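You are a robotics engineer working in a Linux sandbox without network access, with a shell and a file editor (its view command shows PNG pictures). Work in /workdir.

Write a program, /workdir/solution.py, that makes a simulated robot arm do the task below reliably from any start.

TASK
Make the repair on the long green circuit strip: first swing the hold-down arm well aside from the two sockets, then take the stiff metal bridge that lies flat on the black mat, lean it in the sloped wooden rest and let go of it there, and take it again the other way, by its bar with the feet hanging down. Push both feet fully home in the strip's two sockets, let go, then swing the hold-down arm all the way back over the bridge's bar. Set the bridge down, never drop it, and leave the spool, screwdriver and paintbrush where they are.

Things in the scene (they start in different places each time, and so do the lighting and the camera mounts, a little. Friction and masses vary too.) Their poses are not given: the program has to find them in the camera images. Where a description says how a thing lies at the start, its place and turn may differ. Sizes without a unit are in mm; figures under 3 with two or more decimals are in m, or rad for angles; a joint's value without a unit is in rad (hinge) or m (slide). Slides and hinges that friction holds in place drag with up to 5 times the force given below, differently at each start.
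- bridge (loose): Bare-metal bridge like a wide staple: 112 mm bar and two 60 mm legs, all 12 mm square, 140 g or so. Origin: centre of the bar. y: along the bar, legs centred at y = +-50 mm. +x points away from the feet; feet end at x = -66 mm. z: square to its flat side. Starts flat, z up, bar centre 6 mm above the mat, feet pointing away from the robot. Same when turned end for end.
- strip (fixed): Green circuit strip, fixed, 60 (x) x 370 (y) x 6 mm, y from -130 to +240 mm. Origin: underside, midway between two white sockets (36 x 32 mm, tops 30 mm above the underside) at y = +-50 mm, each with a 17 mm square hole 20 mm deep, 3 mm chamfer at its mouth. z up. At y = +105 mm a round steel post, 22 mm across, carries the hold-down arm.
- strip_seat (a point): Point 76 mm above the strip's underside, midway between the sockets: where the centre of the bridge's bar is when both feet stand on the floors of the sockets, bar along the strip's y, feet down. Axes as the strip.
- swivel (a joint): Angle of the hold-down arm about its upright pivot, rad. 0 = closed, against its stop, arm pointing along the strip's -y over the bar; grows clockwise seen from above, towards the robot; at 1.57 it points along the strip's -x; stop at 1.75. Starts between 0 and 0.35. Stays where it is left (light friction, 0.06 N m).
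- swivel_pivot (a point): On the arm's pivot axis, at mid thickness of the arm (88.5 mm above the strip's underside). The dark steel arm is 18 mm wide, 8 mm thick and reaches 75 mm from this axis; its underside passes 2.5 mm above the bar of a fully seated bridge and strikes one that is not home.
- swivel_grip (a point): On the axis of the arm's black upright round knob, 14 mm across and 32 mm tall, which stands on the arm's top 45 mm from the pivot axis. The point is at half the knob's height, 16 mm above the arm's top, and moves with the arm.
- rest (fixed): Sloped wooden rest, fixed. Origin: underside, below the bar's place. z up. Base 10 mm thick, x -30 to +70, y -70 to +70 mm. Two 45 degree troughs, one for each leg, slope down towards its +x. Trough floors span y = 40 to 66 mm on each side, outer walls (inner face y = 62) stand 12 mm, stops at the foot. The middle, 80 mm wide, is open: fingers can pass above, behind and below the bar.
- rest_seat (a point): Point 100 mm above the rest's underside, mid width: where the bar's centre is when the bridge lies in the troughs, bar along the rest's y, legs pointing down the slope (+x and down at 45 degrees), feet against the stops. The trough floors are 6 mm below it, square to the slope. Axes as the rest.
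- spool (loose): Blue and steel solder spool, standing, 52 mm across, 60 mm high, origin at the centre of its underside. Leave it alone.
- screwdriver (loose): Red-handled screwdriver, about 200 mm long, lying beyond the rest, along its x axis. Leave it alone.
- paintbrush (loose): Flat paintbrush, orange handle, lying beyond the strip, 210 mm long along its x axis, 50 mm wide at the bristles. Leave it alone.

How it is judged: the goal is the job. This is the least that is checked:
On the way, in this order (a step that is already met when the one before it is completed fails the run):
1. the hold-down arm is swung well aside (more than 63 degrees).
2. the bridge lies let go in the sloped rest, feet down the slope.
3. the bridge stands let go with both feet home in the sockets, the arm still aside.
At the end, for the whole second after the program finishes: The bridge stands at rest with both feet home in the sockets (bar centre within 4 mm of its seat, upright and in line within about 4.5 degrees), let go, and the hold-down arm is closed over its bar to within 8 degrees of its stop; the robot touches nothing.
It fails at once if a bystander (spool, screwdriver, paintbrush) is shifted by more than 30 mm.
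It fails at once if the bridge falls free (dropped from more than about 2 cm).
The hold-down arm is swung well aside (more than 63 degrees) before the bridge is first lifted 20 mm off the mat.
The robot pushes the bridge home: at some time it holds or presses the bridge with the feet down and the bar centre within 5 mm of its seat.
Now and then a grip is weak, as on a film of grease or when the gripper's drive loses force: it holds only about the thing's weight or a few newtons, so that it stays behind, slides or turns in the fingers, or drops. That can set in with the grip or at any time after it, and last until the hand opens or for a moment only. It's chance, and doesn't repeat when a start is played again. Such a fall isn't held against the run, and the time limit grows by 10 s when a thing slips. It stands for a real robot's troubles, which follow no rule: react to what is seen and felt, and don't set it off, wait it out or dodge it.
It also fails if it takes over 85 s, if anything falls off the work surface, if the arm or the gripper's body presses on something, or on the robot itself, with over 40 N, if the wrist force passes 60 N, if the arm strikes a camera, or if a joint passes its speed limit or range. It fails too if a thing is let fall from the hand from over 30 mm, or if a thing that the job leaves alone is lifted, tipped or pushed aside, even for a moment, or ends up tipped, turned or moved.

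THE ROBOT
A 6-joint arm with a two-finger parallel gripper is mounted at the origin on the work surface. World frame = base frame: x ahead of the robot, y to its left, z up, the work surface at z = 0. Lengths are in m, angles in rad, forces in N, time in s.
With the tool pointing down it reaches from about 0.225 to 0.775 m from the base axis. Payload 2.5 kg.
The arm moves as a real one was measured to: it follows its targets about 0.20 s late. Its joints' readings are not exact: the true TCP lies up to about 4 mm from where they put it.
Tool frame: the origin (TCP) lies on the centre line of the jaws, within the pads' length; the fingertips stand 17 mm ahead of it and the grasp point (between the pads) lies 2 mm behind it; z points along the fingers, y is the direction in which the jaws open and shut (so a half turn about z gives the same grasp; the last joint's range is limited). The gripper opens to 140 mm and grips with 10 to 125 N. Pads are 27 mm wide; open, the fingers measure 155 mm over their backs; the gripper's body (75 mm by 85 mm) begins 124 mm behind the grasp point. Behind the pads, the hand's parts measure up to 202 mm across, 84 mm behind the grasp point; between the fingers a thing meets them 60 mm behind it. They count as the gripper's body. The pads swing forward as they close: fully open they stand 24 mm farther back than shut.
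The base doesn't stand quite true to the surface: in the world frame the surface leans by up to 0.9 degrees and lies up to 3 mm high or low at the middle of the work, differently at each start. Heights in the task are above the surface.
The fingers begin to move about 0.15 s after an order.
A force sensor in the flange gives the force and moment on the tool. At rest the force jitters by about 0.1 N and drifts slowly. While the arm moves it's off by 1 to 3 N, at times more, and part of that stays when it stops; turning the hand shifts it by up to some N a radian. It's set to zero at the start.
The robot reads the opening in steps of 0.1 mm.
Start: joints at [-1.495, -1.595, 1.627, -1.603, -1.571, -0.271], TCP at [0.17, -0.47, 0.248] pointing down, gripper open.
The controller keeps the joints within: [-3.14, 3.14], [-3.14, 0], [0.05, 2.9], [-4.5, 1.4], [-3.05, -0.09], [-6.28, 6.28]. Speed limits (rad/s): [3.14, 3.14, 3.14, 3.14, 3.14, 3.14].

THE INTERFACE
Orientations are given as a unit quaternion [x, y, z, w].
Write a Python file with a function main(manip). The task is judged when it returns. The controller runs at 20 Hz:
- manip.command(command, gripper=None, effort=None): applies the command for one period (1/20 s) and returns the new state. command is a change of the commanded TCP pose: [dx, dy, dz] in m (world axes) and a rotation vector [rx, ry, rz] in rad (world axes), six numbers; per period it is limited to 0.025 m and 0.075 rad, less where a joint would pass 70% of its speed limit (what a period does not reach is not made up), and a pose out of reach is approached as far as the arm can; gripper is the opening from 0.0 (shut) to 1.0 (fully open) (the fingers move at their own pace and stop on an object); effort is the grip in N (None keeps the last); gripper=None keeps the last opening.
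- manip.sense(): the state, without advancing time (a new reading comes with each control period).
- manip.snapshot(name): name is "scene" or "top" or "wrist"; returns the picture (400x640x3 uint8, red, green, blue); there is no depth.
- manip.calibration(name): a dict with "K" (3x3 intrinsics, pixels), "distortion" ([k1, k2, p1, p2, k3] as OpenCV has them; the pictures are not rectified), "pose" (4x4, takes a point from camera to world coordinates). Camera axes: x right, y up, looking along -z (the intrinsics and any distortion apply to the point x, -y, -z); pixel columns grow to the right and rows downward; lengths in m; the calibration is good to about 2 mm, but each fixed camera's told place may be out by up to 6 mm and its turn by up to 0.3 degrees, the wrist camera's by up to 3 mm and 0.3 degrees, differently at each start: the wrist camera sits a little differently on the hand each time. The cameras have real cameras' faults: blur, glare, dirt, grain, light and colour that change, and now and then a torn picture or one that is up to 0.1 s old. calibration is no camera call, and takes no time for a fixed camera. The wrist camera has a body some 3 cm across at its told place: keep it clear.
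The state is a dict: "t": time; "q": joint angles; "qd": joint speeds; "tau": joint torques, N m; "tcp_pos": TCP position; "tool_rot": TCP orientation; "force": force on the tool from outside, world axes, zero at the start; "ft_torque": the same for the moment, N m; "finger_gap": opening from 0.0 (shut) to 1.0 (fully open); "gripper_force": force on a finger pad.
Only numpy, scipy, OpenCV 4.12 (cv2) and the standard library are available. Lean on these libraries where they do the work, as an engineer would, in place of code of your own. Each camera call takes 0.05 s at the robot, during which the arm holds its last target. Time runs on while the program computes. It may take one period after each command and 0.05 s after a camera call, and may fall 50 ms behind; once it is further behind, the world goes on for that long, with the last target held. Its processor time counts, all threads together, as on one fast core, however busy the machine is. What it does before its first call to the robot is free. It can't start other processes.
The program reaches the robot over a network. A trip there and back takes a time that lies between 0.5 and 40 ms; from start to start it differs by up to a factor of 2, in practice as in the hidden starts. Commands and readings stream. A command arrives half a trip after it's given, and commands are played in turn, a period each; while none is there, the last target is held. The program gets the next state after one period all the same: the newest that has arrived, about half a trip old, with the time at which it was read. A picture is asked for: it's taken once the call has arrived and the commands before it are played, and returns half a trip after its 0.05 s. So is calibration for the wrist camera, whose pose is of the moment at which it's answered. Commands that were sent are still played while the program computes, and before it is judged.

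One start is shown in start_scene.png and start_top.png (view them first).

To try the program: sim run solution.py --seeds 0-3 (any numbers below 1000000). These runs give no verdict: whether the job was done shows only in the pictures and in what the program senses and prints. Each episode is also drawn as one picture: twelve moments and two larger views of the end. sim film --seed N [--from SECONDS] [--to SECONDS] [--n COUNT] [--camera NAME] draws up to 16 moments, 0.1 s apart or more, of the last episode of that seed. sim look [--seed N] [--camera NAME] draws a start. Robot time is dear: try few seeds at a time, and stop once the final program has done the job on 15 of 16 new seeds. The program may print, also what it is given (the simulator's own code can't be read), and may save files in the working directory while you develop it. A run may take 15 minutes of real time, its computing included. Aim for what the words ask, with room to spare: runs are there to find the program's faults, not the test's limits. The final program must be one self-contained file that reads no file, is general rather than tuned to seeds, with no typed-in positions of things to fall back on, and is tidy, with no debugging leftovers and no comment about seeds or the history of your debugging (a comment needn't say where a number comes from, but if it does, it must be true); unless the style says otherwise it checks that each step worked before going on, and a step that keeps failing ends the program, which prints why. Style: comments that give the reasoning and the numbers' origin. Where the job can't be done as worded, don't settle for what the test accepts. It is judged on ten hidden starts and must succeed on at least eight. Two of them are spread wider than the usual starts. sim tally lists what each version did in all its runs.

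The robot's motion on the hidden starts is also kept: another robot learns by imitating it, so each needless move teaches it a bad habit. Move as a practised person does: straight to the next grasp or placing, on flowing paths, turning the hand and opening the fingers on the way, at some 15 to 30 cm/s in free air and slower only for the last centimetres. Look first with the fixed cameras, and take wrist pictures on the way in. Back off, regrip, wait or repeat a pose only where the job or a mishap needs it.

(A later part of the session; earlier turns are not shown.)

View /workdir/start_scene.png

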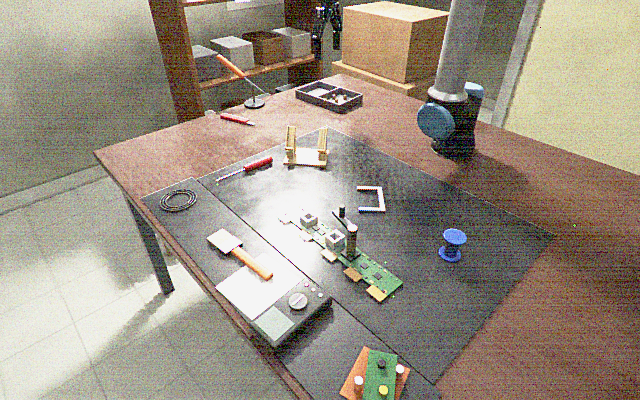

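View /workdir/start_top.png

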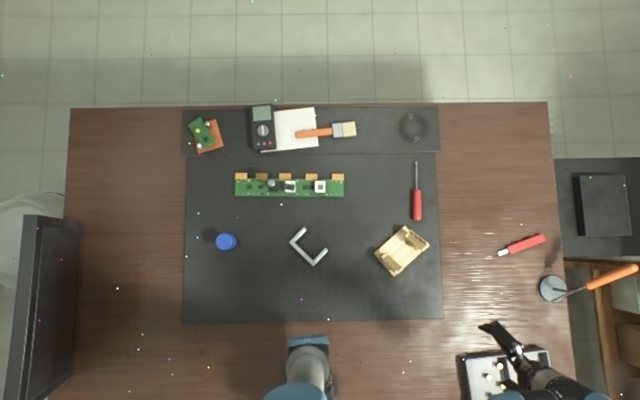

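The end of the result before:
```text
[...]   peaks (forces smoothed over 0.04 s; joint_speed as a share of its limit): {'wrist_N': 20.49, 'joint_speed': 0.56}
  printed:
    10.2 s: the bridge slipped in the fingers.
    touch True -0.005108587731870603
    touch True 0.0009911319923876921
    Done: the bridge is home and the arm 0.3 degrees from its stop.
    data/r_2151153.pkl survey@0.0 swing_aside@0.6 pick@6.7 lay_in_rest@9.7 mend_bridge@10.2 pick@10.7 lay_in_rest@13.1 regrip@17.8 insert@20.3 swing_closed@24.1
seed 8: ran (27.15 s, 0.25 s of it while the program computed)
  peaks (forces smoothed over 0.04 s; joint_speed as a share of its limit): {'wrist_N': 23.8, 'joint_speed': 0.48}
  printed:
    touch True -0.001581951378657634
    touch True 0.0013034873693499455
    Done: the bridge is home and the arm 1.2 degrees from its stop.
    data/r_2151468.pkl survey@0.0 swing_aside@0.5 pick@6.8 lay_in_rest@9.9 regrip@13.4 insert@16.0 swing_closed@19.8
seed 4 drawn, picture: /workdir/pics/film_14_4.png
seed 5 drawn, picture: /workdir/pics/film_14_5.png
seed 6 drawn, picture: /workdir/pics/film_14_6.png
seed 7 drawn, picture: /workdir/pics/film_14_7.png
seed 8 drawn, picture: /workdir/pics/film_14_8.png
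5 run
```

```bash
cd /workdir; python3 an.py data/r_2151153.pkl s 9.4 11.0; python3 an.py data/r_2151153.pkl s 16.6 18;python3 an.py data/r_2151153.pkl f | tail -22; python3 an.py data/r_2151052.pkl fp;  python3 an.py data/r_2151052.pkl s 18.8 19.7
```

View /workdir/m.png

View /workdir/pics/film_14_5.png

```text
data/r_2151153.pkl [('survey', 0.025), ('swing_aside', 0.5583), ('pick', 6.65), ('lay_in_rest', 9.7417), ('mend_bridge', 10.1917), ('pick', 10.7333), ('lay_in_rest', 13.125), ('regrip', 17.7667), ('insert', 20.2583), ('swing_closed', 24.1)]
9.44 [534.2 -43.7  24.2] v   5 F [-0.3 -3.0  0.2] M [-9.6 -0.2 -1.2] gap 36.1/0 gf 0.0
9.49 [534.2 -43.7  24.0] v   3 F [-0.0 -2.7  0.6] M [-9.2  0.6 -0.9] gap 36.1/0 gf 0.0
9.54 [534.2 -43.7  23.9] v   2 F [-0.2 -2.6  0.4] M [-10.6   0.2  -1.5] gap 36.1/0 gf 0.0
9.59 [534.2 -43.7  23.9] v   1 F [-0.2 -2.4  0.4] M [-9.6 -0.6 -0.7] gap 35.2/0 gf 0.0
9.64 [534.2 -43.7  23.8] v   1 F [-0.1 -2.4  0.6] M [-10.2   0.3  -0.7] gap 24.0/0 gf 0.0
9.69 [534.2 -43.7  23.8] v   0 F [ 1.5 -3.7  2.4] M [-65.6 -87.3  -2.2] gap 11.6/0 gf 3.7
9.74 [534.4 -43.8  23.9] v   4 F [-0.4 -2.7  1.8] M [-12.5  -5.8  -1.1] gap 10.6/0 gf 22.1
9.79 [534.4 -43.8  23.9] v   0 F [-0.2 -2.7  2.1] M [-10.5   2.0  -0.0] gap 10.6/0 gf 22.1
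9.84 [534.4 -43.8  23.9] v   0 F [-0.3 -2.8  2.2] M [-9.7  0.8 -1.1] gap 10.6/0 gf 22.1
9.89 [534.4 -43.8  23.9] v   0 F [ 0.2 -2.8  1.2] M [-14.8 -14.6  -0.2] gap 10.6/0 gf 22.0
9.94 [534.2 -43.7  24.0] v   3 F [-0.2 -2.6 -0.8] M [-9.9 -2.9 -1.1] gap 10.6/0 gf 20.8
9.99 [534.1 -43.7  24.5] v  10 F [ 0.2 -2.5 -1.0] M [-12.8  -3.9  -1.3] gap 11.3/0 gf 10.1
10.04 [534.1 -43.7  25.8] v  27 F [ 0.2 -2.4 -1.5] M [-11.3  -3.6  -1.2] gap 11.3/0 gf 8.5
10.09 [534.0 -43.7  28.3] v  51 F [-0.2 -2.5 -2.0] M [-7.1  1.4 -2.5] gap 11.3/0 gf 7.7
10.14 [534.1 -44.0  32.3] v  79 F [ 1.1 -3.2 -1.2] M [-22.7 -21.5  -0.0] gap 10.7/0 gf 0.0
10.19 [534.4 -44.6  37.5] v 105 F [-0.8 -2.2 -1.3] M [-2.4  3.6 -0.9] gap 0.4/0 gf 0.0
10.24 [534.9 -45.9  43.3] v 120 F [-0.3 -1.5 -0.7] M [-1.5  2.0 -0.2] gap 0.0/50 gf 0.0
10.29 [535.7 -47.8  49.2] v 125 F [-0.7 -1.2 -0.0] M [-4.9  0.7 -0.1] gap 0.0/50 gf 0.0
10.34 [536.5 -50.3  54.7] v 122 F [-0.9 -1.9 -1.0] M [-4.9 -2.4  0.2] gap 0.0/50 gf 0.0
10.39 [537.5 -53.1  59.5] v 113 F [-0.6 -3.0  0.6] M [-11.2  -7.9  -0.6] gap 0.9/50 gf 0.0
10.44 [538.4 -55.9  63.6] v 101 F [ 0.6 -2.6 -0.0] M [-13.8 -14.1  -0.5] gap 11.9/50 gf 0.0
10.49 [539.2 -58.4  66.8] v  83 F [ 0.9 -2.4  0.0] M [-14.4 -19.4   1.0] gap 24.4/50 gf 0.0
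10.54 [539.7 -60.3  69.2] v  62 F [ 0.4 -2.6  0.8] M [-14.8 -19.3  -0.6] gap 37.0/50 gf 0.0
10.59 [540.1 -61.6  70.9] v  43 F [ 1.1 -1.8  0.3] M [-15.3 -22.0   1.3] gap 48.6/50 gf 0.0
10.64 [540.2 -62.5  71.9] v  27 F [ 0.4 -1.8  0.3] M [-11.4 -20.5  -0.0] gap 49.9/50 gf 0.0
10.88 [540.4 -63.7  73.5] v   9 F [ 0.4 -1.7 -0.7] M [-11.8 -20.7  -1.9] gap 50.1/36 gf 0.0
10.93 [540.4 -63.8  73.6] v   2 F [ 0.6 -1.4 -0.6] M [ -9.5 -20.9  -0.1] gap 50.1/36 gf 0.0
10.97 [540.4 -63.8  73.7] v   2 F [ 0.6 -1.4 -0.6] M [ -9.4 -19.9   0.1] gap 50.1/36 gf 0.0
data/r_2151153.pkl [('survey', 0.025), ('swing_aside', 0.5583), ('pick', 6.65), ('lay_in_rest', 9.7417), ('mend_bridge', 10.1917), ('pick', 10.7333), ('lay_in_rest', 13.125), ('regrip', 17.7667), ('insert', 20.2583), ('swing_closed', 24.1)]
16.62 [ 582.9 -220.1  127.8] v  38 F [-3.9  1.9 -4.2] M [ 169.0   54.0    1.0] gap 10.9/0 gf 20.4
16.67 [ 583.0 -220.8  126.1] v  35 F [-3.5  2.4 -3.8] M [ 169.9   53.1    1.4] gap 10.9/0 gf 20.4
16.72 [ 583.1 -221.3  124.7] v  31 F [-3.8  2.3 -4.0] M [ 168.8   53.6    2.9] gap 10.9/0 gf 20.4
16.77 [ 583.2 -221.8  123.4] v  27 F [-3.8  2.0 -4.4] M [ 169.7   53.1    2.7] gap 10.9/0 gf 20.4
16.82 [ 583.3 -222.2  122.4] v  23 F [-3.5  2.2 -3.9] M [ 168.5   53.7    1.9] gap 10.9/0 gf 20.4
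16.87 [ 583.4 -222.6  121.5] v  20 F [-3.7  1.9 -4.2] M [ 169.1   54.2    2.0] gap 10.9/0 gf 20.4
16.92 [ 583.5 -223.0  120.7] v  17 F [-4.3  2.2 -4.1] M [ 169.9   54.6    2.0] gap 10.9/0 gf 20.4
16.97 [ 583.6 -223.2  120.0] v  14 F [-4.0  2.1 -3.9] M [ 167.6   54.3    0.9] gap 10.9/0 gf 20.4
17.02 [ 583.6 -223.5  119.5] v  12 F [-3.9  1.8 -3.7] M [ 168.0   54.4    0.9] gap 10.9/0 gf 20.4
17.07 [ 583.7 -223.7  119.0] v  11 F [-4.0  2.2 -4.1] M [ 168.7   54.2    0.8] gap 10.9/0 gf 20.4
17.12 [ 583.7 -223.9  118.5] v  10 F [-4.0  2.1 -4.1] M [ 168.5   54.5    2.1] gap 10.9/0 gf 20.4
17.17 [ 583.8 -224.1  118.1] v  10 F [-4.0  1.8 -3.7] M [ 167.2   55.3    0.0] gap 10.9/0 gf 20.4
17.22 [ 583.8 -224.3  117.6] v   9 F [-3.6  2.0 -3.6] M [ 168.8   54.3    1.2] gap 10.9/0 gf 20.4
17.27 [ 583.9 -224.5  117.2] v   9 F [-3.7  2.2 -3.9] M [ 169.4   53.2    1.1] gap 10.9/0 gf 20.4
17.32 [ 583.9 -224.7  116.8] v   9 F [-3.8  1.9 -3.6] M [ 168.4   55.4    2.4] gap 10.9/0 gf 20.4
17.37 [ 584.0 -224.9  116.4] v   9 F [-4.0  2.2 -3.5] M [ 168.2   54.2    0.1] gap 10.9/0 gf 20.4
17.42 [ 584.0 -225.1  116.0] v   9 F [-4.0  2.0 -3.8] M [ 168.3   54.9    1.9] gap 10.9/0 gf 20.4
17.47 [ 584.1 -225.3  115.6] v   9 F [-3.9  2.4 -3.6] M [ 163.4   53.7    0.5] gap 10.9/0 gf 20.4
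17.52 [ 584.1 -225.4  115.2] v   8 F [-4.1  3.0 -2.9] M [ 154.5   52.4    1.5] gap 10.9/0 gf 20.5
17.57 [ 584.2 -225.6  114.9] v   7 F [-4.0  3.9 -1.6] M [ 143.0   54.6    0.4] gap 10.9/0 gf 20.5
17.62 [ 584.3 -225.8  114.6] v   7 F [-4.0  4.6 -0.2] M [133.5  54.8  -2.3] gap 10.9/0 gf 20.6
17.67 [ 584.4 -226.0  114.4] v   7 F [-4.1  5.1  0.7] M [121.8  56.5  -4.3] gap 10.9/0 gf 20.7
17.72 [ 584.5 -226.2  114.1] v   6 F [-4.0  5.2  0.7] M [ 121.5   50.1    1.4] gap 10.9/50 gf 20.4
17.77 [ 584.5 -226.3  113.8] v   6 F [-3.8  5.2  0.2] M [ 131.2   47.5    4.5] gap 10.9/50 gf 19.7
17.82 [ 584.5 -226.2  113.7] v   2 F [-3.9  5.0 -0.2] M [ 137.9   46.8    8.5] gap 10.9/50 gf 19.5
17.87 [ 584.5 -226.1  113.9] v   4 F [-3.7  4.4 -2.4] M [ 162.2   49.0    8.7] gap 11.8/50 gf 9.7
17.92 [ 584.4 -226.1  113.9] v   3 F [-4.0  2.8 -2.8] M [ 138.2   46.2    1.4] gap 22.8/50 gf 0.0
17.97 [ 584.4 -226.1  113.9] v   1 F [-3.8  2.7 -2.7] M [ 141.5   48.5    0.2] gap 35.3/50 gf 0.0
 3.75 SWIVEL best_fit   pos [ 582.6  274.5   93.1] d [ 0.2  0.1  0.1 -0.1 -0.0 87.5] sd [ 0.4  0.3  0.5] su 0.50 v [119.0 241.5 -42.3]
 4.05 STRIP  update     pos [ 572.9  171.8    2.8] d [ 1.0  0.8 -0.5  0.6  0.2 -0.3] sd [ 0.1  0.1  0.4] su 0.70 v [ 60.5 112.5 -89.1]
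 4.10 SWIVEL best_fit   pos [ 583.4  275.2   92.8] d [ 0.1  0.2  0.0 -0.0  0.0  4.6] sd [ 0.4  0.3  0.5] su 0.54 v [ 60.5 112.5 -89.1]
 8.30 BRIDGE update     pos [534.4 -44.4   9.0] d [-2.4 -0.7  2.6  0.5  7.9  0.1] sd [ 0.1  0.1  0.6] su 0.64 v [  41.8 -290.5 -112.0]
 8.69 BRIDGE update     pos [534.3 -43.4   9.6] d [-0.1  1.1  0.8  9.9 -4.7 -3.7] sd [ 0.1  0.1  0.5] su 0.82 v [ 10.6 -81.7 -90.1]
10.73 BRIDGE best_fit   pos [532.7 -42.3   7.0] d [ -1.5   1.3  -2.3 100.0  81.2  -0.7] sd [ 0.1  0.3  0.9] su 0.80 v [ 27.3 -16.5  11.4]
10.82 BRIDGE update     pos [532.6 -42.0   6.4] d [-0.1  0.3 -0.6 21.4 14.9 -0.2] sd [ 0.1  0.3  0.8] su 0.79 v [12.5 -7.4  5.4]
11.78 BRIDGE update     pos [533.2 -42.0   6.8] d [ 0.5  0.0  0.4  2.0 -4.4  3.8] sd [ 0.1  0.3  0.9] su 0.64 v [ -29.9   19.0 -115.2]
15.22 REST   update     pos [ 587.7 -237.3    2.1] d [-3.5 -1.2  1.8  3.9  1.3  0.9] sd [ 0.2  0.2  0.5] su 0.47 v [-21.9 114.6   4.9]
15.28 BRIDGE update     pos [  0.0   0.4  19.5] d [ -0.0   0.4   1.4   0.9 -17.7  -1.6] sd [ 0.2  0.1  1.1] su 0.47 v [ 0.0  0.0  0.0]
15.97 REST   update     pos [ 586.7 -235.8    2.6] d [-1.0  1.5  0.5  3.4 -1.9 -8.9] sd [ 0.2  0.3  0.6] su 0.56 v [-68.6 -15.5 -87.7]
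16.02 BRIDGE update     pos [-0.4  0.3 21.8] d [-0.4  0.2  2.3  1.1  2.7  0.3] sd [ 0.2  0.1  1.1] su 0.59 v [ 0.0  0.0  0.0]
19.46 REST   update     pos [ 587.7 -237.7    1.1] d [  0.8  -1.2  -0.8 -10.8  -6.7   9.8] sd [ 0.2  0.3  0.5] su 0.54 v [  26.8 -135.6 -113.7]
19.51 BRIDGE update     pos [ 589.2 -236.8  101.7] d [  2.1   0.6   0.5 -30.3  -8.2  -1.1] sd [ 0.4  0.5  0.7] su 0.63 v [  26.8 -135.6 -113.7]
22.35 STRIP  update     pos [ 571.5  170.4    3.8] d [-1.1 -1.3  0.8  1.3 -2.4  8.8] sd [ 0.2  0.3  0.8] su 0.63 v [-21.9 267.3 -13.7]
22.40 BRIDGE update     pos [-0.3 -0.7  0.4] d [ -0.3  -0.7   2.3  -1.2 -13.0  -4.0] sd [ 0.2  0.1  0.7] su 0.73 v [ 0.0  0.0  0.0]
22.75 STRIP  update     pos [ 572.6  171.9    3.6] d [ 0.7  0.1  0.2  0.1 -0.1 -0.4] sd [ 0.2  0.2  0.7] su 0.67 v [ -7.6 132.8 -57.2]
22.80 BRIDGE update     pos [-0.4 -0.6  0.2] d [-0.2 -0.4 -0.2 -2.5  6.2 -0.1] sd [ 0.3  0.1  0.8] su 0.79 v [ 0.0  0.0  0.0]
24.10 BRIDGE best_fit   pos [ 572.8  171.7   79.3] d [ 0.9  0.6 -0.1 -0.5  2.2  0.1] sd [ 0.1  0.6  1.8] su 0.74 v [-0.8  0.1 -2.1]
29.89 STRIP  update     pos [ 573.0  172.2    4.2] d [ 0.8  0.1  0.7  0.2  0.8 -2.6] sd [ 0.1  0.1  0.5] su 0.73 v [-0.2 -0.0 10.2]
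29.94 SWIVEL best_fit   pos [ 583.6  275.3   93.6] d [ 0.2 -0.1 -0.0  0.0  0.0  5.0] sd [ 0.4  0.4  0.5] su 0.53 v [-0.2 -0.0 10.2]
30.03 BRIDGE best_fit   pos [ 573.2  168.4   82.5] d [ 0.9 -2.8  2.7  1.4  1.9 -2.5] sd [ 0.2  0.5  4.4] su 0.79 v [ 0.0  0.0  2.7]
data/r_2151052.pkl [('survey', 0.025), ('swing_aside', 0.5333), ('pick', 6.625), ('lay_in_rest', 9.5167), ('regrip', 13.25), ('insert', 15.8), ('swing_closed', 19.4833)]
 0.27 STRIP  find       pos [ 627.6  157.2    0.3] d [ 5.4  1.2  0.3  1.2 -0.3 -4.0] sd [ 0.4  0.4  1.7] su 0.64 v [ 0.0  0.0  0.0]
 0.27 STRIP  find       pos [ 625.1  150.2    3.3] d [ 2.9 -5.8  3.3 -2.3  1.2 12.6] sd [ 0.8  0.6  1.1] su 0.74 v [ 0.0  0.0  0.0]
 0.32 REST   find       pos [ 466.3 -322.4    0.1] d [ -0.6   1.4   0.1   1.8   0.6 -42.7] sd [ 0.3  0.6  1.9] su 0.60 v [ 0.0  0.0  0.0]
 0.32 REST   find       pos [ 469.8 -331.6    1.7] d [  2.9  -7.9   1.7  -1.3  -1.8 -14.4] sd [ 1.5  2.1  1.5] su 0.62 v [ 0.0  0.0  0.0]
 0.32 REST   find       pos [ 499.3 -299.8   -0.0] d [  0.1   0.4  -0.0  -0.6  -0.1 -43.1] sd [ 0.3  0.6  1.9] su 0.50 v [ 0.0  0.0  0.0]
 0.32 REST   find       pos [ 501.1 -307.1    1.0] d [ 2.0 -6.8  1.0 -2.8 -0.6 -0.6] sd [ 1.8  2.2  1.7] su 0.50 v [ 0.0  0.0  0.0]
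 0.44 BRIDGE find       pos [ 409.9  174.8    6.1] d [  0.9  -1.0   0.1   1.9   0.0 -61.8] sd [ 0.2  0.4  1.9] su 0.87 v [ 0.0  0.0  0.0]
 0.44 BRIDGE find       pos [ 404.4  165.5    7.6] d [ -4.6 -10.3   1.6  -0.0  -0.0 -47.1] sd [ 1.8  1.0  1.7] su 0.74 v [ 0.0  0.0  0.0]
 0.53 HAND   calibrate_ pos [ 2.4  1.2  0.4] d [ 2.4  1.2  0.4  0.3 -0.3 -1.0] sd [ 0.1  0.1  0.4] su 0.56 v [ 0.0  0.0  0.0]
 3.67 STRIP  update     pos [626.0 152.3  -3.2] d [ -1.6  -4.8  -3.5 -18.3  -9.2   7.2] sd [ 0.2  0.2  0.9] su 0.58 v [137.0 234.4 -42.1]
 3.73 SWIVEL best_fit   pos [ 634.7  258.7   83.8] d [ 0.3  0.1  0.1 -0.0  0.0 36.7] sd [ 0.4  0.4  0.5] su 0.69 v [137.0 234.4 -42.1]
 4.08 STRIP  update     pos [ 626.8  153.7    0.5] d [ 0.5  1.0  3.7 15.2 -2.5 -1.7] sd [ 0.1  0.1  0.5] su 0.64 v [  56.4   87.3 -112.4]
 4.12 SWIVEL best_fit   pos [ 635.5  259.4   85.9] d [-0.1 -0.5 -0.1  0.1 -0.0  8.6] sd [ 0.4  0.4  0.5] su 0.52 v [  56.4   87.3 -112.4]
 8.07 BRIDGE update     pos [ 410.5  171.3    9.6] d [ 0.6 -3.5  3.5  1.9  4.0  1.5] sd [ 0.1  0.1  0.6] su 0.77 v [ -97.4 -138.3 -122.9]
 8.47 BRIDGE update     pos [ 410.8  171.8   10.4] d [ 0.4  0.6  0.8  2.2  1.0 -4.0] sd [ 0.1  0.1  0.6] su 0.79 v [-23.2 -46.9 -99.3]
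11.61 REST   update     pos [ 466.6 -322.3   -0.5] d [  0.3   0.1  -0.6  12.8   6.5 -10.0] sd [ 0.3  0.3  0.5] su 0.48 v [ 113.4 -166.2  -16.2]
11.66 BRIDGE update     pos [  0.0   0.2  13.4] d [ -0.0   0.2  -1.3   0.1 -28.2  -1.2] sd [ 0.2  0.1  0.6] su 0.48 v [ 0.0  0.0  0.0]
12.00 REST   update     pos [ 466.7 -323.8   -1.0] d [ 0.1 -1.4 -0.5 -4.6  0.2  7.5] sd [ 0.3  0.2  0.5] su 0.68 v [ 12.5 -69.5 -63.9]
12.05 BRIDGE update     pos [  1.3   0.2  13.2] d [ 1.2  0.2 -0.2  0.9 -1.2  0.7] sd [ 0.2  0.1  0.6] su 0.40 v [ 0.0  0.0  0.0]
14.95 REST   update     pos [ 465.5 -323.8   -3.3] d [-1.4 -0.5 -2.7  0.9  4.8  3.7] sd [ 0.2  0.3  0.4] su 0.62 v [-112.0  -72.8 -100.1]
15.00 BRIDGE update     pos [ 465.6 -323.8   96.7] d [ -0.9   1.0  -0.2 -38.1  64.7  -2.0] sd [ 0.3  0.6  0.6] su 0.75 v [-112.0  -72.8 -100.1]
17.95 STRIP  update     pos [626.8 154.4  -1.9] d [-0.7 -0.3  0.0  1.1  1.5 -0.8] sd [ 0.3  0.3  0.9] su 0.60 v [143.9 278.0 -15.8]
18.00 BRIDGE update     pos [-1.3  0.3 -0.5] d [-1.2  0.3  1.3  0.4 -8.0  3.3] sd [ 0.3  0.2  0.7] su 0.64 v [ 0.0  0.0  0.0]
18.34 STRIP  update     pos [626.7 153.0  -0.7] d [-0.2 -1.5  1.1 -0.1 -0.9  1.3] sd [ 0.2  0.1  0.7] su 0.65 v [ 70.0 130.3 -56.3]
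18.39 BRIDGE update     pos [-1.5  0.2 -0.4] d [-0.2  0.2  0.2  0.2  5.4 -1.2] sd [ 0.3  0.1  0.8] su 0.64 v [ 0.0  0.0  0.0]
19.48 BRIDGE best_fit   pos [ 626.3  154.3   77.7] d [ 0.2 -0.1  3.1 18.1  5.6 -1.3] sd [ 0.2  0.5  1.6] su 0.66 v [-1.3  0.7 -1.3]
25.43 STRIP  update     pos [627.0 154.1  -0.5] d [ 0.2  0.1  0.9  1.1  1.3 -0.8] sd [ 0.1  0.2  0.6] su 0.61 v [-0.1 -0.0 10.2]
25.48 SWIVEL best_fit   pos [ 635.2  259.2   87.0] d [-0.1  0.0 -0.0  0.0 -0.0 22.1] sd [ 0.4  0.3  0.5] su 0.53 v [-0.1 -0.0 10.2]
25.57 BRIDGE best_fit   pos [ 627.4  150.0   74.5] d [ 1.1 -4.5 -0.6  1.0  1.7  4.7] sd [ 0.3  0.6  4.2] su 0.75 v [ 0.0  0.0  2.4]
25.73 BRIDGE best_fit   pos [ 627.4  149.9   74.3] d [ 1.2 -4.5 -0.8  1.3  1.6  5.2] sd [ 0.3  0.6  4.2] su 0.75 v [-0.0 -0.0  0.6]
25.87 BRIDGE best_fit   pos [ 627.4  150.0   74.3] d [ 1.2 -4.5 -0.7  1.4  1.5  5.0] sd [ 0.3  0.6  4.2] su 0.75 v [ 0.0  0.0  0.1]
data/r_2151052.pkl [('survey', 0.025), ('swing_aside', 0.5333), ('pick', 6.625), ('lay_in_rest', 9.5167), ('regrip', 13.25), ('insert', 15.8), ('swing_closed', 19.4833)]
18.84 [ 626.0  153.1   92.6] v  46 F [ 1.5  0.2 -0.6] M [ 1.9 -9.6 -3.5] gap 11.0/0 gf 20.9
18.89 [ 626.0  153.0   90.4] v  44 F [ 1.4  0.4 -0.4] M [  2.4 -10.5  -3.0] gap 11.0/0 gf 20.9
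18.94 [ 626.0  153.0   88.2] v  44 F [ 1.9  0.2 -0.6] M [  1.0 -10.8  -4.4] gap 11.0/0 gf 20.9
18.99 [ 626.1  153.0   86.2] v  42 F [ 1.4  0.0 -0.9] M [ 1.5 -8.4 -4.6] gap 11.0/0 gf 20.9
19.04 [ 626.0  153.0   84.1] v  40 F [ 1.3  0.1 -0.8] M [ 0.4 -7.5 -3.1] gap 11.0/0 gf 20.9
19.09 [ 626.0  153.0   82.3] v  36 F [ 1.5 -0.0 -1.0] M [-0.2 -9.0 -4.3] gap 11.0/0 gf 20.9
19.14 [ 626.0  153.0   80.7] v  32 F [ 1.4  0.1 -0.6] M [ 1.1 -9.1 -2.4] gap 11.0/0 gf 20.9
19.19 [ 626.0  153.0   79.3] v  28 F [ 1.2  0.3 -0.7] M [ 2.6 -9.7 -2.3] gap 11.0/0 gf 20.9
19.24 [ 626.0  152.9   78.2] v  23 F [ 1.2 -1.1  4.8] M [-25.1   2.2  -1.4] gap 11.0/0 gf 21.5
19.29 [ 626.4  152.9   77.9] v  11 F [-1.4 -2.1 16.1] M [-35.6 103.1  -2.4] gap 11.0/36 gf 22.7
19.34 [ 626.8  152.8   77.8] v   7 F [-2.7 -2.3 19.4] M [-47.8 145.7  -3.2] gap 11.0/36 gf 23.0
19.39 [ 626.8  152.8   77.8] v   2 F [-2.4 -1.9 16.7] M [-42.1 139.2  -2.1] gap 11.0/36 gf 22.8
19.53 [ 626.1  152.9   77.6] v   6 F [ 1.9 -0.4  0.3] M [ -0.7 -12.1  -5.3] gap 33.4/36 gf 0.0
19.58 [ 626.0  152.9   77.8] v   3 F [ 1.8 -0.1  0.3] M [ -0.2 -12.9  -4.7] gap 35.9/36 gf 0.0
19.63 [ 626.0  153.0   77.9] v   3 F [ 2.0 -0.1  0.3] M [  0.3 -13.9  -5.7] gap 36.1/36 gf 0.0
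19.68 [ 626.0  152.9   78.2] v   5 F [ 2.0  0.1  0.1] M [  0.0 -11.7  -4.2] gap 36.1/36 gf 0.0
```

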